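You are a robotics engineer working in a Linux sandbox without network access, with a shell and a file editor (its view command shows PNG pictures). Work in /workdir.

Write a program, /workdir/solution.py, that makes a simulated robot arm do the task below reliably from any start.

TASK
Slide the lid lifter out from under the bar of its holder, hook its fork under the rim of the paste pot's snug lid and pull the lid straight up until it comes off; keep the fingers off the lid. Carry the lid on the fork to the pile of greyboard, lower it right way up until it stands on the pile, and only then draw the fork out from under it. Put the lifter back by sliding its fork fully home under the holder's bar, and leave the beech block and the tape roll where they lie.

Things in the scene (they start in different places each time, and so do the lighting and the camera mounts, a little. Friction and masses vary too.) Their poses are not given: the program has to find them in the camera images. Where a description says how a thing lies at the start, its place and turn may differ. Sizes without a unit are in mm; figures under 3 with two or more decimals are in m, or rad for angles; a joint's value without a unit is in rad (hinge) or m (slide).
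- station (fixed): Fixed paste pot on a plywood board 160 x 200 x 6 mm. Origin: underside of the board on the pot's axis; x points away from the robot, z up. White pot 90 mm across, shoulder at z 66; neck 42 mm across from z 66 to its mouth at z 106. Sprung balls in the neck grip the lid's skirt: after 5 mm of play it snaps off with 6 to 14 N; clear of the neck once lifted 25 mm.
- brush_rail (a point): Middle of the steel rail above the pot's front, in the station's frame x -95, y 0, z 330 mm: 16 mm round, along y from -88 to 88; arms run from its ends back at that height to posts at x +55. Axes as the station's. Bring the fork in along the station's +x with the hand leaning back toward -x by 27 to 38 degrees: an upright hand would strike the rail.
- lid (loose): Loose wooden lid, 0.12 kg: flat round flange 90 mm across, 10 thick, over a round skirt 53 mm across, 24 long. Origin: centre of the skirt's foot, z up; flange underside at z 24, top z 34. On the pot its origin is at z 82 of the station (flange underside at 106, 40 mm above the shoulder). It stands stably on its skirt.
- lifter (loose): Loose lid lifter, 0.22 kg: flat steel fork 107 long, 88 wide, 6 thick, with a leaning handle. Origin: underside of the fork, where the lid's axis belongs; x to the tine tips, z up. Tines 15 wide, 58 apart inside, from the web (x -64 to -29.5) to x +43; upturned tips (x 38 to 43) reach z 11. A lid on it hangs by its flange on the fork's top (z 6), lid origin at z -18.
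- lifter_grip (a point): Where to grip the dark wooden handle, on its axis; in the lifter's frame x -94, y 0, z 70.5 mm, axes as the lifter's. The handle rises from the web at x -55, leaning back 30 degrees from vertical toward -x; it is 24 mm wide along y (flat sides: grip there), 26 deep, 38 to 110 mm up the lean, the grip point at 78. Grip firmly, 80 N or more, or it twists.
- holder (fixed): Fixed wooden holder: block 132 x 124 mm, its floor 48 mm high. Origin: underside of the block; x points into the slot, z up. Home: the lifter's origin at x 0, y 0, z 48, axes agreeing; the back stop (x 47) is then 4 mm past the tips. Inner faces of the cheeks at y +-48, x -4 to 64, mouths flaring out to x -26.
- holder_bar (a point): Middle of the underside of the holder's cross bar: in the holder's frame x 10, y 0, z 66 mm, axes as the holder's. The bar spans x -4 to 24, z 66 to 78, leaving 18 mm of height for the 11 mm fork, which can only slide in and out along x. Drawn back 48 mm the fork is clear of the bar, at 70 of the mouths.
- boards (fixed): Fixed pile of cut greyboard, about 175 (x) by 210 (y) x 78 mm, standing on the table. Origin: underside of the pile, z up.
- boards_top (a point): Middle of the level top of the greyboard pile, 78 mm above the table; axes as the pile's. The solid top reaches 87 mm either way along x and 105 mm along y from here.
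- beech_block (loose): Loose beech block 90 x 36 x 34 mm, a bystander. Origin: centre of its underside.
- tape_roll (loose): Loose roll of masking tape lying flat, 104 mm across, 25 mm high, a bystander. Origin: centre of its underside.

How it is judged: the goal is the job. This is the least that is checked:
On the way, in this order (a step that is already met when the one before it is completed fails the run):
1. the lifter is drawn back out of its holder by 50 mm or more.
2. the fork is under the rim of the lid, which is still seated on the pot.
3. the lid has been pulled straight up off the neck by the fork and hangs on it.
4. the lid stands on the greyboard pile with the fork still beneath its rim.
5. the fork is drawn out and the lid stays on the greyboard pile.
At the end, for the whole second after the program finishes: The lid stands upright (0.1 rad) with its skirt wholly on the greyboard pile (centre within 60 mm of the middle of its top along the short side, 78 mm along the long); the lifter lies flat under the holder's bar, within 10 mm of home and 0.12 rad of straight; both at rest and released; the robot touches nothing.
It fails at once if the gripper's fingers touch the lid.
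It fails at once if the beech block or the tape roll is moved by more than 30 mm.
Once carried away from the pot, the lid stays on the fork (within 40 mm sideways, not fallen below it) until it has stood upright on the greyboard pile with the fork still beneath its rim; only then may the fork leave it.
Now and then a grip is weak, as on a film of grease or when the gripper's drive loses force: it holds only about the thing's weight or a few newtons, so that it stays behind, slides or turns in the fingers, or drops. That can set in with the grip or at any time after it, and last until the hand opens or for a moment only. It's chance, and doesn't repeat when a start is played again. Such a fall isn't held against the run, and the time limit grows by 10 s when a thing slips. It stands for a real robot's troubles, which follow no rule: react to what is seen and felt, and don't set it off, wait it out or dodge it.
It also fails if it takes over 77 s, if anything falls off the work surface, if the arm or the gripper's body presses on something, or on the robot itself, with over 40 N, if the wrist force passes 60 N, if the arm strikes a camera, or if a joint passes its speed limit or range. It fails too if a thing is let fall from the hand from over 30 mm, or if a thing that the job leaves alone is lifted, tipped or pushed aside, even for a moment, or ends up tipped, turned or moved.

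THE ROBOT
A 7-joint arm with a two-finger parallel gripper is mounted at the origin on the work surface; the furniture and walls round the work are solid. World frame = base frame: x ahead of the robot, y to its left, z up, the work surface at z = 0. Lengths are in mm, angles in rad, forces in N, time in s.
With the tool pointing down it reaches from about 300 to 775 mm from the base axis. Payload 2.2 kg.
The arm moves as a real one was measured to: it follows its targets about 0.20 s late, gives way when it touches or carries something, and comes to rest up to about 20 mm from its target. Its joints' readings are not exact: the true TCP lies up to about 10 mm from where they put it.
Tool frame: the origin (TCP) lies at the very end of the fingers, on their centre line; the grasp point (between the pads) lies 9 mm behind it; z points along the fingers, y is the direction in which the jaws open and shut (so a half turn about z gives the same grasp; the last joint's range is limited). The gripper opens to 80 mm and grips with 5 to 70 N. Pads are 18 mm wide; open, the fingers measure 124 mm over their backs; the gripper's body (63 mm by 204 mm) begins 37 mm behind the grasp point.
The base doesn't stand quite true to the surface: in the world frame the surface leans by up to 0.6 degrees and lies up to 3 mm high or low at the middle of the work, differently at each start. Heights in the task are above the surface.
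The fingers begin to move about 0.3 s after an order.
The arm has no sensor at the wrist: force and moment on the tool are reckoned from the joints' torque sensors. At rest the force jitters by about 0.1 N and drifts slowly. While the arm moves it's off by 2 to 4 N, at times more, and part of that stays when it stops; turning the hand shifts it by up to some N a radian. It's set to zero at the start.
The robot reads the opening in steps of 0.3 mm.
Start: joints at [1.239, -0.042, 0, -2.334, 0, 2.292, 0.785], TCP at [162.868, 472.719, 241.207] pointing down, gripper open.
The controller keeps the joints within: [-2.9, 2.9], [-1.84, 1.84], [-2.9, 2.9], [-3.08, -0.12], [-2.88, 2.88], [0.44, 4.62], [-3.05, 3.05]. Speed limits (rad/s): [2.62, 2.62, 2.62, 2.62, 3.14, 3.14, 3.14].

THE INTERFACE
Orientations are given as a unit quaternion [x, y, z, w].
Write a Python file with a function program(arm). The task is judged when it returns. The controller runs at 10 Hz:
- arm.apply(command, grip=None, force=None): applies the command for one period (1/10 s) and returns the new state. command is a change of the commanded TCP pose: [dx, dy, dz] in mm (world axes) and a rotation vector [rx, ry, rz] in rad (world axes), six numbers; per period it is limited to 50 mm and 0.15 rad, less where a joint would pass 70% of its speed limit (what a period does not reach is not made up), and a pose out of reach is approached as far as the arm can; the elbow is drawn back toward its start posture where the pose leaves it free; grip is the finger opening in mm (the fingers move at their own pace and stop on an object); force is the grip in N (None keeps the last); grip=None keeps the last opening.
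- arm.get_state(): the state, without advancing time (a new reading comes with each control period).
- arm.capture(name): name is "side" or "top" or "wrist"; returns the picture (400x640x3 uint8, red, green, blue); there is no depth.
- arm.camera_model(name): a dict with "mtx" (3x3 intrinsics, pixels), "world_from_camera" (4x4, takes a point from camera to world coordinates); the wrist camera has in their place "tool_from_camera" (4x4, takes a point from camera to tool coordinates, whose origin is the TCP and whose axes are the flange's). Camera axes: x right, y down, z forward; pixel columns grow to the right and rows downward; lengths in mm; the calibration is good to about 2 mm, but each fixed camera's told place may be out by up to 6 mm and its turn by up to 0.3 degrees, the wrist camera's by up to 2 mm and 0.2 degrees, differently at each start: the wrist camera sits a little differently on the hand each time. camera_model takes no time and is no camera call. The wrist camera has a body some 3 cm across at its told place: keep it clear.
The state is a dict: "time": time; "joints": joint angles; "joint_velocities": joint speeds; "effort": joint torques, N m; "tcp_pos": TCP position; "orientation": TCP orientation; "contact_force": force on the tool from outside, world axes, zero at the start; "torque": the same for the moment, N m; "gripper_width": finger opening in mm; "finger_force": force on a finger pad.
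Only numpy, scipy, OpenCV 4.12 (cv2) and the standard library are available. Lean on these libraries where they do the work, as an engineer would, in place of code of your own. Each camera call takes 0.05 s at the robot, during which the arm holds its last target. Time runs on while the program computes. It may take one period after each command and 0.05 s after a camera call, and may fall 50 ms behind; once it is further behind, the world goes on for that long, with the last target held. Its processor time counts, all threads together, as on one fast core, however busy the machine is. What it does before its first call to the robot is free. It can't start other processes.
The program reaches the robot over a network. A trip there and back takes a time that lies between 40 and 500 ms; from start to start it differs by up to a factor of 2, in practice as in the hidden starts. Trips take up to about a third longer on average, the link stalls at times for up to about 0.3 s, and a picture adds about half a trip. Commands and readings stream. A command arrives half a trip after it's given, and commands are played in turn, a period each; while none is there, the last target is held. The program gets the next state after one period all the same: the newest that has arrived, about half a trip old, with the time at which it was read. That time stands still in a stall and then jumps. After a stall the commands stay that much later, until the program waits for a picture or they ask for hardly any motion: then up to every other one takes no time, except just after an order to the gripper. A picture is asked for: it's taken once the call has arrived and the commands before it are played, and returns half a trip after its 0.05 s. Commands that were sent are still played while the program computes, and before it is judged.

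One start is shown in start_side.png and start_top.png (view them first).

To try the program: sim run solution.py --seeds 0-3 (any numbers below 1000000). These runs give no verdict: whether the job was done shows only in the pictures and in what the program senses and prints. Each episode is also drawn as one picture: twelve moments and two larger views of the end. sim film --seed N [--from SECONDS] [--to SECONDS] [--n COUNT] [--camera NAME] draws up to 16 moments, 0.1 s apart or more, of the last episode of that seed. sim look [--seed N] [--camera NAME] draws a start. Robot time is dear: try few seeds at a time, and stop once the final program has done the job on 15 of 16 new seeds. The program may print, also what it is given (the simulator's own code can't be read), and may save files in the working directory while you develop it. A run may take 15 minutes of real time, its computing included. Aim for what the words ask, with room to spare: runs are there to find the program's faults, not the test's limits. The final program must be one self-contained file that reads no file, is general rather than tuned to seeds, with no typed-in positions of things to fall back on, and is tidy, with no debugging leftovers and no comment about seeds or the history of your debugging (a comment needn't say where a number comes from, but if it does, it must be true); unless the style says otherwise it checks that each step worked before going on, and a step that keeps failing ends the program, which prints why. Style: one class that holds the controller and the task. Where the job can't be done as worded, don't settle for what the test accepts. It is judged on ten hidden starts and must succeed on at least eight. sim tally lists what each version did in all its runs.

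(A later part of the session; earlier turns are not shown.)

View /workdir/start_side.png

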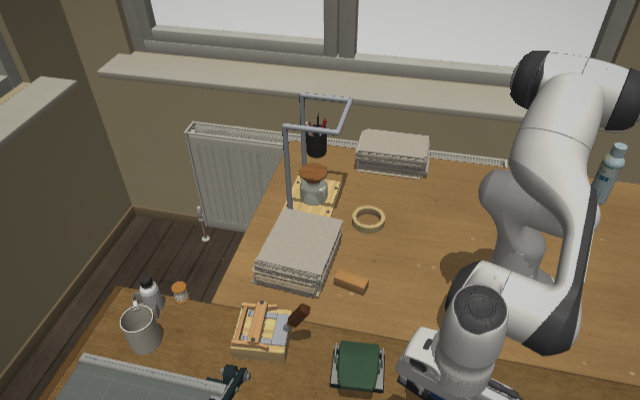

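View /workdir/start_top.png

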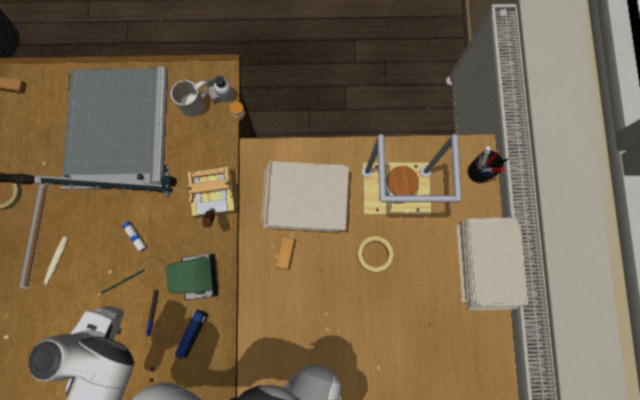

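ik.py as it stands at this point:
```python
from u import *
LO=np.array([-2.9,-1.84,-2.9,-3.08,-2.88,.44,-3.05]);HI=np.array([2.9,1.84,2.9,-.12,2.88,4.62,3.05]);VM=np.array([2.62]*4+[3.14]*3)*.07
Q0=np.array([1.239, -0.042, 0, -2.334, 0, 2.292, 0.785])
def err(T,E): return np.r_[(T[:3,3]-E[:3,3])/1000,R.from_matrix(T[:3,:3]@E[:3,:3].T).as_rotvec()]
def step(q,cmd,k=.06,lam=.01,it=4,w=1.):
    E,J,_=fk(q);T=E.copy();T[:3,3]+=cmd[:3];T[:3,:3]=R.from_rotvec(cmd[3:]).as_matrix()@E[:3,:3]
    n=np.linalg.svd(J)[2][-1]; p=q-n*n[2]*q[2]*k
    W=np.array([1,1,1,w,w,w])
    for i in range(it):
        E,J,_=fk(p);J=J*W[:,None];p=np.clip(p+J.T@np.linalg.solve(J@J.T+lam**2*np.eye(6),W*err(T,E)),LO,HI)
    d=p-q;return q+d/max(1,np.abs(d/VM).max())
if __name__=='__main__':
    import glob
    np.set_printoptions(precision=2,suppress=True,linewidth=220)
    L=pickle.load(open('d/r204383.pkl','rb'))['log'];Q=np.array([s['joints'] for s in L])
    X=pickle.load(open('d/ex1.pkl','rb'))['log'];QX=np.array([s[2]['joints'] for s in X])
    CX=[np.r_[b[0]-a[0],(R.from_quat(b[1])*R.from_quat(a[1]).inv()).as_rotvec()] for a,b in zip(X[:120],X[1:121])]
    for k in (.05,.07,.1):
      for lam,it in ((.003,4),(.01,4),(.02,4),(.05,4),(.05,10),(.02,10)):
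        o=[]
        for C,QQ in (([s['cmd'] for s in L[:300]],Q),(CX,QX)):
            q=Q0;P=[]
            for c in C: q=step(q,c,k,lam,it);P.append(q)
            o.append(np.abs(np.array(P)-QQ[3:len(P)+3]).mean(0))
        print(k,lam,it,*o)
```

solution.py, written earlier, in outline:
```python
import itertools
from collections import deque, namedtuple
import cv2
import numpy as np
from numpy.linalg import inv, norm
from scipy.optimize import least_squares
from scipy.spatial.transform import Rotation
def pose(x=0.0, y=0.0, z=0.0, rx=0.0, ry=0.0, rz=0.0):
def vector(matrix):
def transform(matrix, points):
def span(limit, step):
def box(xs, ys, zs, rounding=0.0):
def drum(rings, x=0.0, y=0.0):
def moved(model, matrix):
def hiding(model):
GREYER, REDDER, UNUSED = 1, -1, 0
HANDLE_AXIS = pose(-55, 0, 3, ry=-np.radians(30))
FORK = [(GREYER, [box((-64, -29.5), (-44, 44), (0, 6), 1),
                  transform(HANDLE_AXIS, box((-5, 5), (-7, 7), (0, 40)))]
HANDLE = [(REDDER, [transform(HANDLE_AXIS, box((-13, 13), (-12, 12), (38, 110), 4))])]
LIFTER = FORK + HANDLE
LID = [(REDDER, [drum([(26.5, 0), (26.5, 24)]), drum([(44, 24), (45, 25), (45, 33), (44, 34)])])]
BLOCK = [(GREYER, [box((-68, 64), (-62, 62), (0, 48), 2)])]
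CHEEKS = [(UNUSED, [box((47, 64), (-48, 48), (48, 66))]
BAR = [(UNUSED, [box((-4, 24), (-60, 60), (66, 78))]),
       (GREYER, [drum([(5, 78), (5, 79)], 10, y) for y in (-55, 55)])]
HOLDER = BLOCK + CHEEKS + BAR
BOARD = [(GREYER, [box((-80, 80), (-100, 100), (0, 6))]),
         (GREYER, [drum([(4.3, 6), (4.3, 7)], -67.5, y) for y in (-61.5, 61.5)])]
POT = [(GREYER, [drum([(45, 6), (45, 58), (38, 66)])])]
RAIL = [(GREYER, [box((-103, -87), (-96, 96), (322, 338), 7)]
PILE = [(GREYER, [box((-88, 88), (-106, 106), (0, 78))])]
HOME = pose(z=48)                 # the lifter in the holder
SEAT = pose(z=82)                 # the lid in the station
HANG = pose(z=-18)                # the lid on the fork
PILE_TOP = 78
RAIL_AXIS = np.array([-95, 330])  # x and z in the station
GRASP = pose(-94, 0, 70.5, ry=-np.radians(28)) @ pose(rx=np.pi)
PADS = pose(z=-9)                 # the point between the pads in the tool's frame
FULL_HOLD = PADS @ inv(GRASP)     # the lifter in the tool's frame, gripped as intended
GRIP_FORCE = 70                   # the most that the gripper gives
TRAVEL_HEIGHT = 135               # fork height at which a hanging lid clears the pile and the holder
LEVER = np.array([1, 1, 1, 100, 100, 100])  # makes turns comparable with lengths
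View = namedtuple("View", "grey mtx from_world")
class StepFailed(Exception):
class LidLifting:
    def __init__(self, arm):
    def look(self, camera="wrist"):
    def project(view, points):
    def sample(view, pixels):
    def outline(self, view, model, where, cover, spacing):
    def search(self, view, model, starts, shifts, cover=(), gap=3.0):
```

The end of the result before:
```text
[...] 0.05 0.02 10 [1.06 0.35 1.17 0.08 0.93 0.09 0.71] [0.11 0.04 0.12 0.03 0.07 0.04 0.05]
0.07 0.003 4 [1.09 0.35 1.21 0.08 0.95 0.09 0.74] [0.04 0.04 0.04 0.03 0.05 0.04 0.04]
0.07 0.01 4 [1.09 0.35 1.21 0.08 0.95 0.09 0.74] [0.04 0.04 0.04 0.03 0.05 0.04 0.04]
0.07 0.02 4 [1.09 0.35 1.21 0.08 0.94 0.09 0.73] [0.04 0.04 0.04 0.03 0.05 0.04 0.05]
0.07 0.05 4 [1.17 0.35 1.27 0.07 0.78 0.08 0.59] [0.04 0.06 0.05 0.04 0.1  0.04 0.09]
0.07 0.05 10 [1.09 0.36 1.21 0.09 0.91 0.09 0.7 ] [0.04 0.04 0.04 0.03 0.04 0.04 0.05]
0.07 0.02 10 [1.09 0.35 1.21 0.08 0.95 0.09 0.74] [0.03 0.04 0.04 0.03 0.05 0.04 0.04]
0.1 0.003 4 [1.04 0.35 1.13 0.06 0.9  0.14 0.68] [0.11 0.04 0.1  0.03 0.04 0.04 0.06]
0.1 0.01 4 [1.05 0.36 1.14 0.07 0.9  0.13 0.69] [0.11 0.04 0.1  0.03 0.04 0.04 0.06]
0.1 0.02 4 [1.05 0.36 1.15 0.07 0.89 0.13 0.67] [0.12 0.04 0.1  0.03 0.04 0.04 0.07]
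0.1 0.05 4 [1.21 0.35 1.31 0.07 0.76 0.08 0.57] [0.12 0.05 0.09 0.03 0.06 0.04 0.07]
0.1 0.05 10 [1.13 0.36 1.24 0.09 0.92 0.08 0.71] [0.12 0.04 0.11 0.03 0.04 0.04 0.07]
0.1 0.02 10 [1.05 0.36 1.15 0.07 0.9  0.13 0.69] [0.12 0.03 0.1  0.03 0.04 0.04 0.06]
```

```bash
cd /workdir; cat > t3.py <<'E'
from ik import *
np.set_printoptions(precision=2,suppress=True,linewidth=220)
L=pickle.load(open('d/r204383.pkl','rb'))['log'];Q=np.array([s['joints'] for s in L])
for i0,i1 in ((0,50),(30,440)):
  q=Q0 if i0==0 else Q[i0+2]
  for i in range(i0,min(i1,len(L)-3)):
    q=step(q,L[i]['cmd'],.07,.02,10)
    if i%(4 if i0==0 else 15)==0: print(i,q,Q[i+3])
E
OMP_NUM_THREADS=1 python3 t3.py
```

```text
0 [ 1.24 -0.05 -0.   -2.34 -0.    2.3   0.79] [ 1.24 -0.04 -0.   -2.34 -0.    2.29  0.79]
4 [ 1.18 -0.2  -0.04 -2.54 -0.06  2.39  0.85] [ 1.19 -0.12 -0.04 -2.47 -0.03  2.35  0.82]
8 [ 1.05 -0.42 -0.08 -2.77 -0.16  2.49  0.94] [ 1.06 -0.34 -0.08 -2.71 -0.13  2.46  0.9 ]
12 [ 0.86 -0.6  -0.13 -2.96 -0.27  2.58  0.96] [ 0.88 -0.53 -0.13 -2.91 -0.23  2.55  0.93]
16 [ 0.62 -0.68 -0.21 -3.06 -0.36  2.7   0.93] [ 0.66 -0.63 -0.22 -3.03 -0.36  2.67  0.93]
20 [ 0.4  -0.61 -0.3  -3.08 -0.42  2.87  0.86] [ 0.5  -0.63 -0.41 -3.06 -0.54  2.81  0.95]
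24 [ 0.3  -0.43 -0.43 -3.01 -0.39  3.07  0.78] [ 0.37 -0.49 -0.53 -3.03 -0.58  3.    0.93]
28 [ 0.51 -0.23 -0.71 -2.88 -0.24  3.19  0.66] [ 0.51 -0.29 -0.79 -2.91 -0.49  3.14  0.84]
32 [ 1.2  -0.13 -1.33 -2.75  0.01  3.21  0.48] [ 1.17 -0.17 -1.36 -2.78 -0.22  3.18  0.66]
36 [ 1.84 -0.12 -1.94 -2.67  0.09  3.21  0.43] [ 1.81 -0.15 -1.95 -2.68 -0.09  3.19  0.57]
40 [ 1.93 -0.13 -2.03 -2.64  0.09  3.21  0.43] [ 1.93 -0.15 -2.07 -2.65 -0.07  3.19  0.55]
44 [ 2.2  -0.16 -2.3  -2.6   0.05  3.21  0.47] [ 2.18 -0.15 -2.31 -2.61 -0.07  3.19  0.55]
48 [ 2.18 -0.18 -2.28 -2.59  0.04  3.21  0.48] [ 2.2  -0.18 -2.33 -2.6  -0.06  3.19  0.55]
30 [ 0.77 -0.22 -1.   -2.84 -0.35  3.17  0.75] [ 0.8  -0.22 -1.04 -2.84 -0.35  3.17  0.75]
45 [ 2.1  -0.18 -2.23 -2.6  -0.03  3.19  0.53] [ 2.2  -0.16 -2.33 -2.61 -0.06  3.19  0.55]
60 [ 2.5  -0.37 -2.58 -2.51  0.15  3.32  0.36] [ 2.54 -0.34 -2.62 -2.52  0.14  3.31  0.37]
75 [ 2.53 -0.4  -2.53 -2.47  0.54  3.33  0.02] [ 2.58 -0.38 -2.61 -2.48  0.41  3.33  0.13]
90 [ 2.55 -0.4  -2.51 -2.43  0.79  3.31 -0.21] [ 2.58 -0.39 -2.58 -2.47  0.52  3.33  0.03]
105 [ 1.99 -0.26 -1.98 -2.68  0.89  3.31 -0.33] [ 2.08 -0.3  -2.13 -2.69  0.52  3.35 -0.02]
120 [ 0.59 -0.09 -0.89 -2.71  0.77  3.09 -0.17] [ 0.75 -0.13 -1.07 -2.76  0.51  3.16  0.01]
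135 [ 0.12  0.23 -0.5  -2.42  1.44  2.96 -0.69] [ 1.75 -0.21 -2.26 -2.62  0.21  3.2   0.26]
150 [-0.08  0.32 -0.3  -2.28  1.34  2.96 -0.6 ] [ 2.03 -0.3  -2.52 -2.48  0.17  3.21  0.29]
165 [-0.18  0.29 -0.2  -2.32  1.23  2.99 -0.52] [ 2.   -0.31 -2.52 -2.47  0.03  3.19  0.41]
180 [-0.23  0.39 -0.17 -2.17  1.06  2.95 -0.37] [ 2.1  -0.4  -2.61 -2.32 -0.16  3.12  0.55]
195 [-0.25  0.38 -0.15 -2.17  0.96  2.94 -0.28] [ 2.04 -0.42 -2.56 -2.27 -0.35  3.07  0.71]
210 [-0.25  0.3  -0.17 -2.21  0.79  2.92 -0.13] [ 1.83 -0.42 -2.37 -2.26 -0.53  2.98  0.84]
225 [-0.3   0.28 -0.12 -2.2   0.74  2.91 -0.09] [ 1.66 -0.45 -2.2  -2.24 -0.71  2.92  0.98]
240 [-0.58  0.26  0.21 -2.23  1.76  3.05 -1.11] [ 1.96 -0.41 -2.61 -2.33 -0.88  3.32  1.16]
255 [-0.52 -0.02  0.1  -2.62  0.96  3.01 -0.35] [ 0.87 -0.28 -1.57 -2.65 -0.63  3.08  0.85]
270 [-0.73 -0.3   1.2  -2.83  0.53  3.15  0.97] [-0.11 -0.21  0.16 -2.83 -0.93  3.07  1.93]
285 [-1.58 -0.44  2.11 -2.4   0.41  3.    1.21] [ 0.07  0.18  0.31 -2.36 -0.99  2.81  2.25]
300 [-1.45 -0.46  1.99 -2.43  0.57  2.99  1.06] [ 0.28  0.16  0.11 -2.36 -0.95  2.81  2.19]
315 [-1.61 -0.56  2.2  -2.35  0.92  3.03  0.81] [ 0.4   0.22 -0.03 -2.35 -1.06  2.88  2.31]
330 [-1.38 -0.8   1.96 -2.31  1.33  2.77  0.56] [ 0.48  0.24 -0.11 -2.34 -1.04  2.9   2.31]
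345 [-1.19 -1.13  1.76 -2.35  1.57  2.46  0.51] [ 0.53  0.22 -0.15 -2.37 -1.01  2.91  2.28]
360 [-0.83 -1.31  1.68 -2.58  1.65  2.34  0.65] [ 0.6   0.04 -0.12 -2.59 -1.19  2.87  2.54]
375 [-1.38 -1.06  1.36 -2.77  1.73  2.08 -0.59] [ 0.54 -0.31 -0.85 -2.87 -0.84  3.08  1.18]
390 [-1.7  -1.15  1.71 -2.53  1.99  2.14 -0.67] [ 2.13 -0.23 -2.28 -2.72  0.06  3.34  0.36]
405 [-1.72 -1.29  1.73 -2.51  2.08  2.01 -0.62] [ 2.12 -0.32 -2.2  -2.68  0.4   3.37  0.05]
420 [-1.74 -1.45  1.73 -2.44  2.13  1.92 -0.53] [ 2.28 -0.38 -2.3  -2.58  0.59  3.39 -0.11]
435 [-1.8  -1.65  1.68 -2.32  2.18  1.78 -0.39] [ 2.57 -0.39 -2.57 -2.44  0.6   3.3  -0.07]
```

```bash
cd /workdir; cat > ks.py <<'E'
import numpy as np, solution as S
from solution import pose, vector, inv, norm, Rotation as R
from ik import LO,HI,VM,Q0,DH
np.set_printoptions(precision=2,suppress=True,linewidth=220)
EE=pose(z=219.6,rz=-np.pi/4)
def bfk(q):
    n=len(q);T=np.tile(np.eye(4),(n,1,1));Ts=[]
    for i,(a,d,al) in enumerate(DH):
        ca,sa,c,s=np.cos(al),np.sin(al),np.cos(q[:,i]),np.sin(q[:,i]);A=np.zeros((n,4,4))
        A[:,0,0]=c;A[:,0,1]=-s;A[:,0,3]=a;A[:,1,0]=s*ca;A[:,1,1]=c*ca;A[:,1,2]=-sa;A[:,1,3]=-d*sa;A[:,2,0]=s*sa;A[:,2,1]=c*sa;A[:,2,2]=ca;A[:,2,3]=d*ca;A[:,3,3]=1
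        T=T@A;Ts.append(T)
    E=T@EE;Ts=np.stack(Ts,1);z=Ts[:,:,:3,2]
    J=np.concatenate([np.cross(z,E[:,None,:3,3]-Ts[:,:,:3,3])/1000,z],2).transpose(0,2,1)
    return E,J,Ts
def berr(T,E): return np.c_[(T[:,:3,3]-E[:,:3,3])/1000,R.from_matrix(T[:,:3,:3]@E[:,:3,:3].transpose(0,2,1)).as_rotvec()]
def bstep(q,T):
    E,J,_=bfk(q);n=np.linalg.svd(J)[2][:,-1];p=q-n*n[:,2:3]*q[:,2:3]*.07
    for i in range(4):
        E,J,_=bfk(p);Jt=J.transpose(0,2,1);p=np.clip(p+(Jt@np.linalg.solve(J@Jt+1e-4*np.eye(6),berr(T,E)[...,None]))[...,0],LO,HI)
    d=p-q;return q+d/np.maximum(1,np.abs(d/VM).max(1))[:,None]
def layout(r):
    w=np.array([124,200,210.]);o=r.permutation(3)
    while 1:
        y=np.array([r.uniform(170,300),r.uniform(-90,25),r.uniform(-325,-230)])
        if np.all(-np.diff(y)>(w[o][:-1]+w[o][1:])/2+15): break
    P=[0]*3
    for k,yy in zip(o,y): P[k]=pose(r.uniform(585,665),yy,rz=r.uniform(-.26,.26))
    return P
# spheres: (frame index, xyz, r)
SPH=[(4,(0,0,-220),60),(4,(0,60,-130),40),(4,(0,85,-65),42),(4,(0,85,0),47),(5,(0,0,5),52),(5,(88,35,0),47),(5,(88,-10,0),47),(6,(0,0,70),44),(3,(0,0,0),65),(3,(-82,70,0),60)]
def path(legs_fn,P):
    out=[];lab=[];st={'v':vector(bfk(Q0[None])[0][0]@S.FULL_HOLD)};G=inv(S.FULL_HOLD)
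    def mv(name,*legs,hold=0):
        p=[st['v']]
        for where,speed in legs:
            way=vector(where)-p[-1];n=int(np.ceil(10*max(norm(way[:3])/speed,norm(way[3:])/min(speed/200,.7),.1)));p.extend(np.linspace(p[-1],p[-1]+way,n+1)[1:])
        pad=np.pad(p,((3,4+hold),(0,0)),mode='edge');p=np.array([np.convolve(c,np.array([1,2,3,2,1])/9,'valid') for c in pad.T]).T
        st['v']=p[-1];out.append(p);lab.extend([name]*len(p))
    legs_fn(mv,*P,lambda:pose(*st['v']));p=np.vstack(out);T=np.tile(np.eye(4),(len(p),1,1));T[:,:3,3]=p[:,:3];T[:,:3,:3]=R.from_rotvec(p[:,3:]).as_matrix()
    return T@G,lab
def evaluate(fn,N=200,seed=0,name='',verbose=False):
    r=np.random.default_rng(seed);Ps=[layout(r) for _ in range(N)];pp=[path(fn,P) for P in Ps];n=max(len(p[0]) for p in pp)
    TT=np.stack([np.concatenate([p[0],np.tile(p[0][-1],(n-len(p[0]),1,1))]) for p in pp],1);ln=np.array([len(p[0]) for p in pp])
    q=np.tile(Q0,(N,1));Q=[];Er=[];C=[];Z=[];Si=inv(np.array([P[1] for P in Ps]))
    rail=np.vstack([np.linspace([-95,-88,330],[-95,88,330],19),np.linspace([-95,-88,330],[55,-88,330],10),np.linspace([-95,88,330],[55,88,330],10)])
    for t in range(n):
        q=np.where((t<ln)[:,None],bstep(q,TT[t]),q);E,J,Ts=bfk(q);Q.append(q);Er.append(norm(berr(TT[t],E)*[1000,1000,1000,100,100,100],axis=1))
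        c=np.stack([(Si@Ts[:,f]@np.r_[x,1])[:,:3] for f,x,_ in SPH],1);rr=np.array([s[2] for s in SPH])
        C.append((norm(c[:,:,None]-rail,axis=3).min(2)-rr-8));Z.append((c[...,2]-rr).min(1))
    Q,Er,C,Z=map(np.array,(Q,Er,C,Z));m=np.minimum(Q-LO,HI-Q).min(0)
    q3=np.abs(Q[...,2]).max(0);C5=C[...,:7].min((0,2))
    print('%-28s T %.0f flip %.2f |q2|>.9 %.2f  lim<.05 %s err>3 %.2f err>10 %.2f rail<10 %.2f <0 %.2f lowZ<100 %.2f q5>1.6 %.2f'%(name,ln.mean()/10,(q3>1.5).mean(),(np.abs(Q[...,1]).max(0)>.9).mean(),(m<.05).mean(0),(Er.max(0)>3).mean(),(Er.max(0)>10).mean(),(C5<10).mean(),(C5<0).mean(),(Z.min(0)<100).mean(),(np.abs(Q[...,4]).max(0)>1.6).mean()),flush=True)
    if verbose:
        from collections import Counter
        L=lambda i,t:pp[i][1][min(t,ln[i]-1)]
        print('   first flip',Counter(L(i,np.argmax(np.abs(Q[:,i,2])>1.5)) for i in range(N) if q3[i]>1.5))
        print('   err',Counter(L(i,Er[:,i].argmax()) for i in range(N) if Er[:,i].max()>3))
        print('   rail',Counter((L(i,C[:,i,:7].min(1).argmin()),int(C[:,i,:7].min(0).argmin())) for i in range(N) if C5[i]<10))
    return Ps,Q,Er,C,pp
def make(H=135,H0=135,pile='own',lane='own',pitch=10,first_lean=0,back=125):
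    def fn(mv,holder,station,pl,now):
        def det(a,b,h=H):
            o=[]
            for w in (a,b):
                x,y,_,_,_,t=vector(w);x=min(x,station[0,3]-back)
                if lane=='radial': t=np.arctan2(y,x)
                o.append((pose(x,y,h,rz=t),250))
            return o
        home=holder@S.HOME;above=home@pose(-30,0,56)
        a=[(pose(430,330,H0,rz=.6)@pose(ry=.3),250)] if H0!=135 else []
        c=det(above,above,H0)[1][0]@pose(ry=first_lean)
        mv('go',*a,(c,250),(above,150),hold=8);mv('grasp',(home,70),hold=22)
        mv('draw',(home@pose(-65),70),(home@pose(-90,0,25),90));b=station@pose(-105,0,85)
        mv('to_st',*det(now(),b),(b,120),hold=8);mv('hook',(station@pose(-60,0,85),70),hold=10);mv('hook',(station@pose(0,0,85),50),hold=10)
        mv('pull',(station@pose(0,0,130),22),hold=14);tp=pose(ry=-np.radians(pitch));out=station@pose(-115,0,128)
        mv('exit',(station@pose(-8,0,128)@tp,40),(station@pose(-60,0,126)@tp,70),(out,120))
        spot=pl@pose(-15,0,78)
        if pile=='radial': spot=pose(*spot[:3,3],rz=np.arctan2(spot[1,3],spot[0,3]))
        if pile=='zero': spot=pose(*spot[:3,3])
        mv('to_pile',*det(out,spot@pose(-60)),(spot@pose(z=40),150),hold=8);mv('stand',(spot@pose(z=7),40),hold=20);mv('off',(spot@pose(-105,0,7),75))
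        b=home@pose(-75,0,18);mv('to_h',*det(now(),b),(b,120),hold=8);mv('stow',(home@pose(-62,0,2),40),hold=8);mv('stow',(home,50),hold=20);mv('leave',(above,100),hold=8)
    return fn
def job(k): evaluate(make(**k),name=str(k),verbose=True)
if __name__=='__main__':
    import multiprocessing as mp
    mp.Pool(4).map(job,[{},dict(H0=250),dict(H0=250,H=200),dict(H0=250,H=260),dict(H0=250,pitch=0),dict(H0=250,pile='radial'),dict(H0=250,H=200,pitch=0),dict(H0=250,lane='radial')],1)
E
time OMP_NUM_THREADS=1 OPENBLAS_NUM_THREADS=1 python3 ks.py
```

```text
{}                           T 44 flip 1.00 |q2|>.9 0.84  lim<.05 [0.07 0.6  0.09 0.62 0.01 0.11 0.11] err>3 0.81 err>10 0.70 rail<10 0.20 <0 0.07 lowZ<100 0.00 q5>1.6 0.93
{'H0': 250, 'H': 200}        T 47 flip 1.00 |q2|>.9 0.77  lim<.05 [0.09 0.41 0.08 0.01 0.02 0.14 0.09] err>3 0.84 err>10 0.67 rail<10 0.24 <0 0.11 lowZ<100 0.00 q5>1.6 0.89
{'H0': 250}                  T 45 flip 1.00 |q2|>.9 0.82  lim<.05 [0.07 0.61 0.06 0.07 0.01 0.12 0.11] err>3 0.74 err>10 0.54 rail<10 0.26 <0 0.11 lowZ<100 0.00 q5>1.6 0.94
{'H0': 250, 'H': 260}        T 49 flip 0.97 |q2|>.9 0.71  lim<.05 [0.09 0.29 0.08 0.   0.04 0.15 0.1 ] err>3 0.87 err>10 0.73 rail<10 0.25 <0 0.10 lowZ<100 0.00 q5>1.6 0.87
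   first flip Counter({'go': 96, 'to_st': 55, 'to_pile': 33, 'grasp': 5, 'hook': 4, 'to_h': 4, 'exit': 2, 'pull': 1})
   err Counter({'go': 81, 'to_st': 43, 'exit': 22, 'to_pile': 7, 'to_h': 5, 'hook': 2, 'stow': 1, 'grasp': 1, 'leave': 1})
   rail Counter({('hook', 3): 19, ('hook', 4): 10, ('stow', 3): 6, ('stow', 4): 3, ('grasp', 4): 1, ('stand', 3): 1, ('draw', 3): 1})
{'H0': 250, 'pitch': 0}      T 45 flip 1.00 |q2|>.9 0.79  lim<.05 [0.07 0.56 0.05 0.07 0.01 0.1  0.04] err>3 0.68 err>10 0.47 rail<10 0.26 <0 0.11 lowZ<100 0.00 q5>1.6 0.90
   first flip Counter({'to_st': 83, 'go': 54, 'to_pile': 41, 'to_h': 8, 'grasp': 5, 'hook': 5, 'exit': 3, 'pull': 1})
   err Counter({'to_st': 65, 'go': 27, 'exit': 22, 'to_h': 22, 'to_pile': 22, 'hook': 6, 'grasp': 2, 'stow': 1, 'leave': 1})
   rail Counter({('hook', 3): 17, ('grasp', 3): 12, ('hook', 4): 9, ('stow', 4): 4, ('stow', 3): 3, ('stand', 3): 1, ('leave', 4): 1, ('pull', 4): 1, ('stow', 2): 1})
{'H0': 250, 'pile': 'radial'} T 45 flip 0.94 |q2|>.9 0.64  lim<.05 [0.13 0.45 0.14 0.1  0.05 0.14 0.13] err>3 0.82 err>10 0.70 rail<10 0.29 <0 0.15 lowZ<100 0.00 q5>1.6 0.88
   first flip Counter({'to_st': 82, 'go': 54, 'to_pile': 44, 'to_h': 7, 'grasp': 5, 'hook': 4, 'exit': 3, 'pull': 1})
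   err Counter({'to_st': 53, 'go': 38, 'exit': 30, 'to_pile': 13, 'to_h': 7, 'hook': 5, 'grasp': 2, 'leave': 1})
   rail Counter({('hook', 3): 20, ('grasp', 3): 12, ('hook', 4): 9, ('stow', 4): 3, ('stow', 3): 3, ('pull', 4): 2, ('stow', 2): 2, ('grasp', 4): 1})
{'H0': 250, 'H': 200, 'pitch': 0} T 47 flip 1.00 |q2|>.9 0.72  lim<.05 [0.09 0.39 0.07 0.01 0.01 0.12 0.01] err>3 0.82 err>10 0.64 rail<10 0.25 <0 0.12 lowZ<100 0.00 q5>1.6 0.84
   first flip Counter({'to_st': 73, 'go': 54, 'to_pile': 36, 'to_h': 18, 'hook': 6, 'grasp': 5, 'exit': 2, 'pull': 1})
   err Counter({'to_st': 64, 'to_h': 40, 'go': 20, 'exit': 20, 'to_pile': 20, 'hook': 6, 'off': 2, 'grasp': 2})
   rail Counter({('hook', 3): 19, ('grasp', 3): 13, ('hook', 4): 8, ('stow', 4): 4, ('stand', 3): 2, ('stow', 3): 2, ('pull', 4): 1, ('stow', 2): 1})
{'H0': 250, 'lane': 'radial'} T 47 flip 0.94 |q2|>.9 0.53  lim<.05 [0.14 0.36 0.09 0.11 0.03 0.17 0.09] err>3 1.00 err>10 0.95 rail<10 0.30 <0 0.12 lowZ<100 0.00 q5>1.6 0.72
   first flip Counter({'to_st': 82, 'go': 54, 'to_pile': 44, 'to_h': 7, 'grasp': 5, 'hook': 4, 'exit': 3, 'pull': 1})
   err Counter({'to_st': 61, 'go': 44, 'to_pile': 12, 'to_h': 9, 'hook': 7, 'grasp': 2, 'leave': 1})
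   rail Counter({('hook', 3): 20, ('grasp', 3): 14, ('hook', 4): 9, ('stow', 3): 3, ('pull', 4): 2, ('stow', 2): 2, ('stow', 4): 1, ('grasp', 4): 1})
   first flip Counter({'to_st': 82, 'go': 54, 'to_h': 33, 'grasp': 5, 'hook': 4, 'off': 4, 'exit': 3, 'to_pile': 3, 'pull': 1})
   err Counter({'to_h': 54, 'to_st': 41, 'go': 26, 'to_pile': 18, 'exit': 14, 'hook': 5, 'stow': 2, 'grasp': 2, 'off': 1, 'pull': 1})
   rail Counter({('hook', 3): 18, ('grasp', 3): 11, ('hook', 4): 9, ('stow', 4): 6, ('stand', 3): 5, ('stow', 3): 4, ('pull', 4): 2, ('leave', 3): 1, ('off', 3): 1, ('stow', 2): 1})
   first flip Counter({'to_st': 83, 'go': 54, 'to_pile': 39, 'to_h': 11, 'grasp': 5, 'hook': 5, 'exit': 2, 'pull': 1})
   err Counter({'to_st': 70, 'go': 32, 'to_h': 27, 'to_pile': 25, 'hook': 8, 'grasp': 2, 'stow': 1})
   rail Counter({('hook', 3): 17, ('grasp', 3): 13, ('hook', 4): 9, ('stow', 3): 4, ('stow', 4): 2, ('stand', 3): 2, ('leave', 4): 1, ('pull', 4): 1, ('stow', 2): 1})
   first flip Counter({'to_st': 80, 'go': 39, 'to_h': 23, 'to_pile': 19, 'hook': 16, 'grasp': 5, 'exit': 4, 'off': 2, 'pull': 1})
   err Counter({'to_st': 84, 'to_h': 63, 'to_pile': 25, 'go': 11, 'exit': 9, 'hook': 2, 'grasp': 2, 'leave': 2, 'stow': 1, 'stand': 1})
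   rail Counter({('hook', 3): 25, ('grasp', 3): 14, ('hook', 4): 12, ('stow', 4): 3, ('stand', 3): 2, ('stow', 3): 2, ('draw', 3): 1, ('pull', 4): 1})

real	0m19.741s
user	0m58.865s
sys	0m13.520s
```

```bash
cd /workdir; cat > t3.py <<'E'
from ik import *
import glob
np.set_printoptions(precision=2,suppress=True,linewidth=220)
rows=[]
logs=[[s for s in pickle.load(open(f,'rb'))['log']] for f in glob.glob('d/r*.pkl')]+[[s[2] for s in pickle.load(open('d/ex1.pkl','rb'))['log']]]
for L in logs:
  for i in range(0,len(L)-8,8):
    W=L[i:i+9];t=np.array([s['time'] for s in W]);Q=np.array([s['joints'] for s in W])
    if t[-1]-t[0]>.9: continue
    tot=0;n0=None
    for a,b in zip(Q,Q[1:]):
        n=np.linalg.svd(fk((a+b)/2)[1])[2][-1];n=n*np.sign(n[2] if n0 is None else n@n0);n0=n;tot+=n@(b-a)
    q=Q[4];S=np.linalg.svd(fk(q)[1]);n=S[2][-1]*np.sign(S[2][-1]@n0)
    print(round(t[0],1),q,n,'rate %.2f  n3q3 %.2f  all %.2f sig %.3f'%(tot/(t[-1]-t[0]),-n[2]*q[2],n@(Q0-q),S[1][-1]))
E
OMP_NUM_THREADS=1 python3 t3.py
```

```text
0.9 [ 1.24 -0.04 -0.01 -2.35  0.    2.29  0.79] [-0.71  0.    0.71  0.    0.04 -0.   -0.03] rate 0.01  n3q3 0.00  all 0.00 sig 0.219
1.7 [ 1.03 -0.38 -0.09 -2.75 -0.15  2.47  0.91] [-0.6   0.02  0.64 -0.01  0.38  0.03 -0.28] rate 0.05  n3q3 0.06  all 0.02 sig 0.200
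2.5 [ 0.62 -0.64 -0.27 -3.05 -0.41  2.7   0.93] [-0.38  0.04  0.53 -0.04  0.62  0.1  -0.41] rate -0.21  n3q3 0.14  all 0.18 sig 0.130
3.3 [ 0.37 -0.44 -0.58 -3.01 -0.58  3.05  0.92] [-0.25  0.04  0.42 -0.07  0.71  0.08 -0.5 ] rate -0.02  n3q3 0.25  all 0.42 sig 0.124
4.1 [ 1.34 -0.15 -1.51 -2.75 -0.17  3.19  0.63] [-0.07  0.04  0.24 -0.03  0.77  0.01 -0.59] rate 0.04  n3q3 0.36  all 0.39 sig 0.028
4.9 [ 1.98 -0.15 -2.12 -2.65 -0.07  3.19  0.55] [ 0.16  0.04 -0.   -0.01  0.77  0.01 -0.61] rate 0.11  n3q3 -0.00  all -0.21 sig 0.031
6.9 [ 2.48 -0.29 -2.58 -2.55  0.07  3.29  0.44] [-0.02 -0.01  0.17  0.01  0.75 -0.   -0.64] rate 0.31  n3q3 0.44  all 0.20 sig 0.083
7.7 [ 2.57 -0.38 -2.63 -2.49  0.25  3.32  0.27] [-0.05 -0.02  0.19  0.04  0.74 -0.   -0.64] rate 0.26  n3q3 0.51  all 0.07 sig 0.109
8.5 [ 2.58 -0.38 -2.61 -2.48  0.38  3.33  0.16] [-0.04 -0.03  0.18  0.06  0.73 -0.   -0.65] rate 0.18  n3q3 0.47  all -0.15 sig 0.106
10.3 [ 2.58 -0.39 -2.58 -2.47  0.52  3.33  0.03] [-0.03 -0.03  0.16  0.08  0.73 -0.   -0.65] rate 0.03  n3q3 0.41  all -0.42 sig 0.098
11.1 [ 2.46 -0.38 -2.48 -2.51  0.52  3.33 -0.01] [-0.03 -0.03  0.16  0.08  0.73 -0.   -0.65] rate 0.08  n3q3 0.40  all -0.46 sig 0.099
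11.9 [ 2.08 -0.3  -2.13 -2.69  0.52  3.35 -0.02] [-0.04 -0.06  0.19  0.08  0.74  0.01 -0.64] rate 0.08  n3q3 0.41  all -0.45 sig 0.071
12.7 [ 1.22 -0.18 -1.29 -2.79  0.51  3.23 -0.01] [ 0.09  0.03  0.07  0.08  0.77 -0.03 -0.62] rate -0.02  n3q3 0.10  all -0.72 sig 0.029
13.5 [ 0.72 -0.12 -1.09 -2.74  0.51  3.14  0.01] [-0.21  0.09  0.35  0.07  0.72 -0.06 -0.55] rate -0.01  n3q3 0.38  all -0.44 sig 0.021
14.3 [ 1.65 -0.14 -2.11 -2.64  0.3   3.15  0.2 ] [-0.36 -0.06  0.22 -0.04 -0.71  0.03  0.56] rate 0.04  n3q3 0.46  all 1.10 sig 0.035
16.2 [ 1.93 -0.25 -2.42 -2.55  0.2   3.21  0.27] [-0.16 -0.02  0.01 -0.03 -0.76  0.02  0.62] rate 0.01  n3q3 0.03  all 0.59 sig 0.069
17.0 [ 2.04 -0.31 -2.53 -2.47  0.14  3.2   0.32] [-0.17 -0.03  0.03 -0.02 -0.76  0.01  0.62] rate 0.11  n3q3 0.08  all 0.59 sig 0.090
18.9 [ 2.   -0.31 -2.52 -2.46  0.    3.18  0.43] [-0.18 -0.04  0.05 -0.   -0.76  0.    0.62] rate 0.11  n3q3 0.12  all 0.47 sig 0.087
19.7 [ 2.09 -0.37 -2.6  -2.35 -0.12  3.13  0.52] [-0.25 -0.06  0.14  0.02 -0.75 -0.01  0.6 ] rate 0.17  n3q3 0.36  all 0.64 sig 0.107
21.5 [ 2.07 -0.42 -2.6  -2.28 -0.33  3.09  0.7 ] [-0.29 -0.09  0.2   0.05 -0.73 -0.05  0.58] rate 0.13  n3q3 0.51  all 0.56 sig 0.116
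23.1 [ 1.85 -0.42 -2.38 -2.26 -0.51  2.99  0.83] [-0.36 -0.16  0.3   0.07 -0.69 -0.1   0.51] rate 0.23  n3q3 0.72  all 0.57 sig 0.109
26.2 [ 1.66 -0.46 -2.23 -2.25 -0.82  2.98  1.06] [-0.34 -0.23  0.32  0.09 -0.67 -0.19  0.48] rate 0.13  n3q3 0.72  all 0.20 sig 0.100
27.8 [ 1.27 -0.28 -1.96 -2.6  -0.69  3.25  0.91] [-0.03  0.05  0.14 -0.1   0.75  0.04 -0.63] rate 0.36  n3q3 0.28  all 0.82 sig 0.048
29.4 [ 0.05 -0.21 -0.32 -2.85 -0.79  3.09  1.46] [-0.51  0.01  0.59 -0.07  0.49  0.08 -0.37] rate 0.43  n3q3 0.19  all 0.12 sig 0.065
31.0 [ 0.02  0.08  0.39 -2.45 -0.99  2.81  2.27] [-0.7   0.02  0.7   0.01 -0.09 -0.05  0.06] rate -0.19  n3q3 -0.27  all -1.28 sig 0.105
31.8 [ 0.14  0.19  0.25 -2.34 -0.99  2.81  2.23] [-0.68  0.04  0.69  0.03 -0.2  -0.1   0.13] rate -0.20  n3q3 -0.17  all -1.26 sig 0.123
33.8 [ 0.32  0.17  0.05 -2.38 -1.    2.85  2.23] [-0.68  0.01  0.69  0.03 -0.19 -0.09  0.12] rate -0.11  n3q3 -0.04  all -0.97 sig 0.119
34.6 [ 0.39  0.21 -0.02 -2.36 -1.06  2.88  2.31] [-0.68  0.    0.68  0.03 -0.22 -0.11  0.14] rate -0.09  n3q3 0.01  all -0.94 sig 0.113
36.6 [ 0.48  0.24 -0.11 -2.34 -1.04  2.9   2.31] [-0.66 -0.01  0.67  0.04 -0.26 -0.13  0.16] rate -0.06  n3q3 0.07  all -0.88 sig 0.112
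38.4 [ 0.53  0.22 -0.15 -2.37 -1.01  2.91  2.28] [-0.67 -0.01  0.67  0.04 -0.25 -0.11  0.16] rate -0.04  n3q3 0.10  all -0.80 sig 0.111
39.3 [ 0.57  0.14 -0.16 -2.48 -1.11  2.91  2.4 ] [-0.69 -0.01  0.69  0.02 -0.14 -0.08  0.09] rate 0.02  n3q3 0.11  all -0.60 sig 0.102
40.1 [ 0.6   0.03 -0.12 -2.6  -1.19  2.87  2.54] [-0.71 -0.    0.71  0.   -0.03 -0.02  0.02] rate 0.04  n3q3 0.08  all -0.42 sig 0.099
40.9 [ 0.44 -0.19 -0.24 -2.76 -1.07  2.94  2.06] [-0.67  0.02  0.68 -0.04  0.23  0.11 -0.16] rate 0.09  n3q3 0.17  all 0.00 sig 0.082
41.7 [ 0.71 -0.34 -1.11 -2.86 -0.73  3.1   0.93] [-0.25  0.1   0.38 -0.09  0.7   0.1  -0.53] rate 0.09  n3q3 0.42  all 0.78 sig 0.076
42.5 [ 1.94 -0.25 -2.16 -2.74 -0.21  3.31  0.55] [-0.11 -0.03  0.28 -0.03  0.74  0.   -0.61] rate 0.44  n3q3 0.60  all 0.68 sig 0.050
43.3 [ 2.15 -0.23 -2.28 -2.72  0.16  3.35  0.27] [-0.15 -0.05  0.31  0.02  0.72  0.   -0.6 ] rate 0.38  n3q3 0.71  all 0.42 sig 0.057
45.2 [ 2.17 -0.36 -2.23 -2.65  0.46  3.38 -0.01] [-0.1  -0.08  0.25  0.07  0.72  0.02 -0.64] rate 0.16  n3q3 0.55  all -0.21 sig 0.090
46.0 [ 2.2  -0.37 -2.24 -2.62  0.55  3.39 -0.08] [-0.09 -0.08  0.23  0.09  0.71  0.02 -0.65] rate 0.10  n3q3 0.52  all -0.37 sig 0.093
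46.8 [ 2.44 -0.39 -2.44 -2.5   0.63  3.35 -0.12] [-0.04 -0.05  0.17  0.1   0.72  0.   -0.66] rate -0.01  n3q3 0.41  all -0.59 sig 0.093
47.6 [ 2.57 -0.39 -2.56 -2.44  0.62  3.3  -0.09] [ 0.04 -0.02  0.08  0.1   0.74 -0.02 -0.66] rate -0.10  n3q3 0.22  all -0.84 sig 0.092
49.4 [ 2.57 -0.39 -2.59 -2.45  0.48  3.29  0.03] [ 0.03 -0.01  0.1   0.08  0.75 -0.02 -0.65] rate -0.07  n3q3 0.26  all -0.61 sig 0.101
50.2 [ 2.57 -0.4  -2.59 -2.43  0.44  3.29  0.07] [ 0.04 -0.01  0.1   0.07  0.75 -0.02 -0.65] rate -0.04  n3q3 0.25  all -0.58 sig 0.104
51.0 [ 2.3  -0.27 -2.35 -2.53  0.41  3.22  0.11] [ 0.17  0.02 -0.04  0.06  0.76 -0.03 -0.62] rate -0.23  n3q3 -0.09  all -0.95 sig 0.074
0.0 [ 1.24 -0.04 -0.01 -2.34  0.    2.29  0.79] [-0.71  0.    0.71  0.    0.03 -0.   -0.02] rate 0.00  n3q3 0.00  all 0.00 sig 0.219
0.8 [ 1.07 -0.22 -0.1  -2.55 -0.09  2.41  0.88] [-0.68  0.01  0.68 -0.    0.22  0.01 -0.16] rate 0.07  n3q3 0.07  all -0.01 sig 0.223
1.6 [ 0.73 -0.36 -0.21 -2.71 -0.21  2.6   0.96] [-0.58  0.04  0.63 -0.02  0.42  0.04 -0.3 ] rate 0.14  n3q3 0.13  all -0.03 sig 0.199
2.4 [ 0.55 -0.35 -0.24 -2.72 -0.21  2.71  0.96] [-0.56  0.04  0.61 -0.02  0.45  0.04 -0.32] rate 0.10  n3q3 0.15  all -0.09 sig 0.192
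3.2 [ 0.51 -0.17 -0.47 -2.74  0.03  3.02  0.62] [-0.5   0.04  0.6   0.    0.5  -0.   -0.37] rate 0.24  n3q3 0.28  all -0.15 sig 0.073
4.0 [ 0.83  0.06 -0.75 -2.57  1.06  3.08 -0.3 ] [-0.7  -0.04  0.69 -0.02 -0.14  0.05  0.11] rate 0.33  n3q3 0.52  all 0.45 sig 0.036
6.1 [ 0.38  0.04 -0.45 -2.59  1.06  3.08 -0.33] [-0.71 -0.02  0.7  -0.01 -0.08  0.03  0.06] rate 0.23  n3q3 0.31  all -0.17 sig 0.043
6.9 [ 0.15 -0.   -0.45 -2.63  1.06  3.08 -0.39] [-0.71  0.    0.71  0.    0.01 -0.   -0.01] rate 0.16  n3q3 0.32  all -0.46 sig 0.041
9.0 [-0.05 -0.   -0.31 -2.63  1.06  3.06 -0.44] [-0.71  0.    0.71  0.    0.01 -0.   -0.01] rate 0.09  n3q3 0.22  all -0.70 sig 0.047
9.8 [-0.18 -0.03 -0.29 -2.6   0.6   2.82 -0.63] [-0.7   0.01  0.71  0.    0.04 -0.01 -0.03] rate 0.12  n3q3 0.21  all -0.85 sig 0.103
10.6 [-0.26 -0.01 -0.24 -2.49  0.17  2.53 -1.08] [-0.71  0.    0.71  0.    0.01 -0.   -0.01] rate 0.11  n3q3 0.17  all -0.91 sig 0.198
11.4 [-0.31  0.02 -0.17 -2.44  0.    2.46 -1.29] [-0.71 -0.    0.71 -0.   -0.02  0.    0.02] rate 0.08  n3q3 0.12  all -0.94 sig 0.216
12.2 [-0.35  0.01 -0.13 -2.51 -0.1   2.67 -1.56] [-0.71 -0.    0.71  0.   -0.02 -0.    0.01] rate 0.05  n3q3 0.09  all -1.00 sig 0.210
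13.0 [-0.28 -0.02 -0.18 -2.69  0.21  3.08 -2.42] [-0.7   0.    0.71  0.    0.08 -0.   -0.06] rate -0.85  n3q3 0.13  all -1.14 sig 0.056
13.8 [ 0.72 -0.08 -1.12 -2.71  0.58  3.19 -3.01] [-0.1   0.07  0.23  0.08  0.75 -0.05 -0.6 ] rate -0.73  n3q3 0.26  all -2.42 sig 0.014
15.8 [ 1.18 -0.1  -1.62 -2.68  0.41  3.2  -2.9 ] [ 0.19  0.05 -0.04  0.06  0.76 -0.03 -0.61] rate -0.12  n3q3 -0.06  all -2.55 sig 0.020
16.6 [ 1.97 -0.16 -2.43 -2.54  0.05  3.19 -2.57] [-0.29 -0.04  0.15 -0.01 -0.74  0.    0.59] rate 0.25  n3q3 0.37  all 2.59 sig 0.043
18.7 [ 1.65 -0.22 -2.17 -2.53 -0.17  3.15 -2.51] [-0.21 -0.08  0.07  0.03 -0.76 -0.02  0.6 ] rate 0.05  n3q3 0.16  all 2.12 sig 0.049
19.4 [ 1.21 -0.41 -1.81 -2.53 -0.26  3.01 -2.89] [ 0.08  0.18  0.03 -0.04  0.78  0.05 -0.59] rate 0.04  n3q3 0.06  all -1.87 sig 0.083
21.6 [ 1.19 -0.46 -1.76 -2.55 -0.29  2.99 -2.92] [ 0.06  0.2   0.06 -0.04  0.78  0.06 -0.58] rate 0.00  n3q3 0.10  all -1.80 sig 0.090
22.4 [ 1.33 -0.3  -1.68 -2.64 -0.13  3.13 -2.75] [ 0.02  0.09  0.14 -0.02  0.78  0.02 -0.6 ] rate 0.16  n3q3 0.23  all -1.80 sig 0.057
23.2 [ 1.76 -0.11 -1.83 -2.66  0.09  3.2  -2.58] [ 0.13  0.04  0.03  0.01  0.78 -0.01 -0.62] rate 0.03  n3q3 0.06  all -2.14 sig 0.022
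25.4 [ 1.89 -0.1  -1.96 -2.66  0.1   3.21 -2.56] [-0.18 -0.03  0.02 -0.01 -0.77  0.01  0.61] rate -0.01  n3q3 0.04  all 2.27 sig 0.020
26.2 [ 2.01 -0.1  -2.08 -2.65  0.06  3.21 -2.53] [-0.21 -0.03  0.06 -0.01 -0.76  0.    0.61] rate 0.04  n3q3 0.12  all 2.34 sig 0.021
27.8 [ 1.92 -0.1  -1.99 -2.65  0.03  3.21 -2.5 ] [-0.17 -0.03  0.01 -0.01 -0.77  0.    0.61] rate 0.04  n3q3 0.03  all 2.18 sig 0.020
29.4 [ 1.85 -0.09 -1.91 -2.66  0.04  3.21 -2.5 ] [ 0.15  0.03  0.01  0.01  0.77 -0.   -0.62] rate 0.02  n3q3 0.03  all -2.11 sig 0.019
30.2 [ 1.88 -0.09 -1.93 -2.66  0.05  3.21 -2.5 ] [ 0.16  0.03 -0.    0.01  0.77 -0.   -0.61] rate 0.00  n3q3 -0.00  all -2.15 sig 0.018
31.0 [ 1.86 -0.09 -1.92 -2.66  0.05  3.21 -2.5 ] [-0.16 -0.03 -0.   -0.01 -0.77  0.    0.61] rate 0.01  n3q3 -0.00  all 2.15 sig 0.018
31.8 [ 1.82 -0.09 -1.88 -2.66  0.05  3.21 -2.5 ] [ 0.15  0.03  0.01  0.01  0.77 -0.   -0.62] rate 0.00  n3q3 0.03  all -2.11 sig 0.018
32.6 [ 1.61 -0.09 -1.67 -2.67  0.07  3.21 -2.52] [ 0.08  0.04  0.09  0.01  0.78 -0.01 -0.62] rate 0.04  n3q3 0.15  all -1.97 sig 0.017
33.4 [ 1.42 -0.08 -1.47 -2.67  0.11  3.2  -2.54] [ 0.    0.04  0.16  0.02  0.77 -0.01 -0.61] rate 0.07  n3q3 0.23  all -1.88 sig 0.014
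```

```bash
cd /workdir; cat > t4.py <<'E'
from solution import *
import pickle
np.set_printoptions(precision=2,suppress=True,linewidth=220)
d=pickle.load(open('d/r204383.pkl','rb'));P=d['pics']
im=P[7]['im'];print(im[120,232:252].T);print(im[300,318:340].T);print(im[230,238:256].T)
def mk(p,mode):
    o=LidLifting.__new__(LidLifting);o.state=p['state'];im=p['im'].astype(np.float32)
    if mode==0: r,g,b=cv2.split(np.log(cv2.GaussianBlur(im,(0,0),.7)+3));f=g+.5*b-1.5*r
    if mode==1: r,g,b=cv2.split(np.log(im+3));f=cv2.GaussianBlur(g+.5*b-1.5*r,(0,0),.7)
    if mode==2: r,g,b=cv2.split(np.log(im+12));f=cv2.GaussianBlur(g+.5*b-1.5*r,(0,0),.7)
    return o,View(f,p['model']['mtx'],inv(o.tool()@p['model']['tool_from_camera']))
for mode in (0,1,2):
  print('mode',mode)
  for i,p in enumerate(P):
    if p['cam']!='wrist': continue
    o,v=mk(p,mode);lid=None
    for model,st,w,cov,q in p['fits']:
        n=len(model);ishold=n==2 and np.abs(model[0][1][0]-FORK[0][1][0]).max()>1
        w2,q=o.refine(v,model,w,[3,1,3,.01,.1,.01] if ishold else [10,10,10,.003,.003,.05],cov)
        if ishold: print(i,'hold',vector(inv(PADS)@inv(o.tool())@w2)*[1,1,1,100,100,100],round(q,2),'' if lid is None else vector(GRASP@inv(w2)@lid)[:3])
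        elif n==1: lid=w2
        else: print(i,'n',n,vector(w2)*[1,1,1,100,100,100],round(q,2))
E
python3 t4.py
```

```text
[[217 215 219 217 219 221 224 220 218 215 212 218 222 223 222 221 218 217 220 224]
 [217 216 219 218 219 222 224 221 218 216 212 219 222 223 222 222 217 218 221 225]
 [220 219 221 221 222 224 227 223 221 219 216 221 225 226 225 224 220 220 223 226]]
[[96 95 96 94 95 96 96 96 96 96 97 95 90 53 52 63 66 69 70 75 75 76]
 [77 77 77 75 75 77 76 77 77 77 78 77 72 38 33 40 42 44 44 49 49 50]
 [54 54 54 51 52 53 54 54 54 54 54 53 49 27 25 29 30 31 33 35 34 35]]
[[247 247 247 247 247 247 247 247 247 247 247 247 247 247 247 247 247 247]
 [228 227 228 228 227 228 227 228 228 228 228 228 228 228 228 228 228 227]
 [172 172 174 173 172 172 172 172 172 174 172 173 173 173 173 173 173 172]]
mode 0
1 n 6 [647.17 -27.37   2.39   0.52  -1.66  13.12] 0.8
1 n 2 [646.6  -27.93  50.23   0.91  -2.09  12.67] 0.91
1 n 4 [649.72 -26.87   0.13   0.3   -1.32  14.24] 0.84
2 hold [-1.59  0.7  -2.74 -1.07  1.48  1.02] 0.92 
3 hold [ 0.26  0.07 -3.85 -1.65 -0.51  0.74] 0.93 
3 n 4 [ 646.78 -296.76    3.7     0.12   -0.09  -23.45] 0.76
4 hold [-0.16  0.27 -2.98 -1.53 -0.65  0.9 ] 0.89 [50.57  1.59 -1.99]
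5 hold [-1.14  0.56 -2.2  -1.28  0.65  0.97] 0.96 [-2.18 -0.16 -3.84]
6 hold [-1.32  0.68 -2.14 -1.09  0.31  1.04] 0.96 [  4.03  -0.19 -21.29]
7 hold [-1.23  0.63 -2.33 -1.16  0.46  0.91] 0.95 [  3.56   0.84 -21.4 ]
8 hold [-0.47  0.35 -3.09 -1.39 -0.22  0.86] 0.91 [  3.06  -2.37 -21.98]
9 hold [-0.36  0.23 -3.31 -1.49  0.63  1.09] 0.94 [-2.22 -2.53 -4.19]
10 hold [-0.22  0.26 -3.34 -1.44  0.2   0.93] 0.93 [ 0.98  0.48 -4.63]
11 hold [ 0.03 -0.03 -3.84 -1.76 -0.3   0.72] 0.95 
11 n 4 [651.34 -27.05   5.39   0.28  -1.08  14.3 ] 0.92
mode 1
1 n 6 [647.12 -27.31   2.41   0.63  -1.63  13.08] 0.81
1 n 2 [646.55 -27.93  50.38   0.94  -2.05  12.63] 0.93
1 n 4 [649.77 -26.83  -0.14   0.31  -1.33  14.32] 0.84
2 hold [-1.21  0.61 -2.89 -1.19  1.07  0.95] 0.97 
3 hold [ 0.26  0.13 -3.79 -1.56 -0.5   0.83] 0.94 
3 n 4 [ 646.83 -296.81    3.55    0.14   -0.07  -23.37] 0.76
4 hold [-0.01  0.26 -3.13 -1.48 -0.7   0.95] 0.9 [50.47  1.58 -2.11]
5 hold [-0.87  0.56 -2.37 -1.25  0.41  0.96] 0.96 [-2.25 -0.15 -3.76]
6 hold [-1.06  0.57 -2.28 -1.18  0.05  1.  ] 0.95 [  3.92  -0.16 -21.04]
7 hold [-0.94  0.56 -2.51 -1.22  0.21  0.9 ] 0.95 [  3.46   0.9  -21.28]
8 hold [-0.32  0.36 -3.2  -1.4  -0.36  0.83] 0.94 [  2.98  -2.3  -21.8 ]
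9 hold [-0.27  0.32 -3.39 -1.38  0.53  1.1 ] 0.95 [-2.26 -2.55 -4.05]
10 hold [-0.2   0.34 -3.36 -1.34  0.16  0.98] 0.93 [ 0.91  0.47 -4.38]
11 hold [ 0.13  0.08 -3.79 -1.63 -0.4   0.75] 0.97 
11 n 4 [651.36 -27.04   5.44   0.28  -1.09  14.31] 0.94
mode 2
1 n 6 [647.15 -27.31   2.38   0.6   -1.65  13.12] 0.81
1 n 2 [646.58 -27.94  50.26   0.9   -2.09  12.67] 0.95
1 n 4 [649.61 -26.85   0.23   0.31  -1.33  14.08] 0.87
2 hold [-1.27  0.62 -2.86 -1.18  1.12  0.95] 0.97 
3 hold [ 0.29  0.13 -3.82 -1.56 -0.52  0.84] 0.93 
3 n 4 [ 646.81 -296.76    3.56    0.11   -0.08  -23.25] 0.75
4 hold [ 0.09  0.22 -3.16 -1.54 -0.82  0.94] 0.87 [50.51  1.6  -2.05]
5 hold [-0.82  0.54 -2.37 -1.26  0.37  0.89] 0.96 [-2.25 -0.19 -3.75]
6 hold [-1.08  0.62 -2.28 -1.13  0.08  1.03] 0.97 [  3.92  -0.19 -21.07]
7 hold [-0.91  0.55 -2.52 -1.22  0.17  0.91] 0.95 [  3.5    0.88 -21.33]
8 hold [-0.22  0.33 -3.24 -1.43 -0.42  0.85] 0.94 [  3.01  -2.29 -21.84]
9 hold [-0.24  0.32 -3.41 -1.38  0.5   1.09] 0.95 [-2.23 -2.57 -4.08]
10 hold [-0.09  0.3  -3.44 -1.38  0.06  0.97] 0.94 [ 0.93  0.47 -4.42]
11 hold [ 0.21  0.02 -3.83 -1.69 -0.47  0.75] 0.96 
11 n 4 [651.33 -27.05   5.45   0.28  -1.09  14.3 ] 0.94
```

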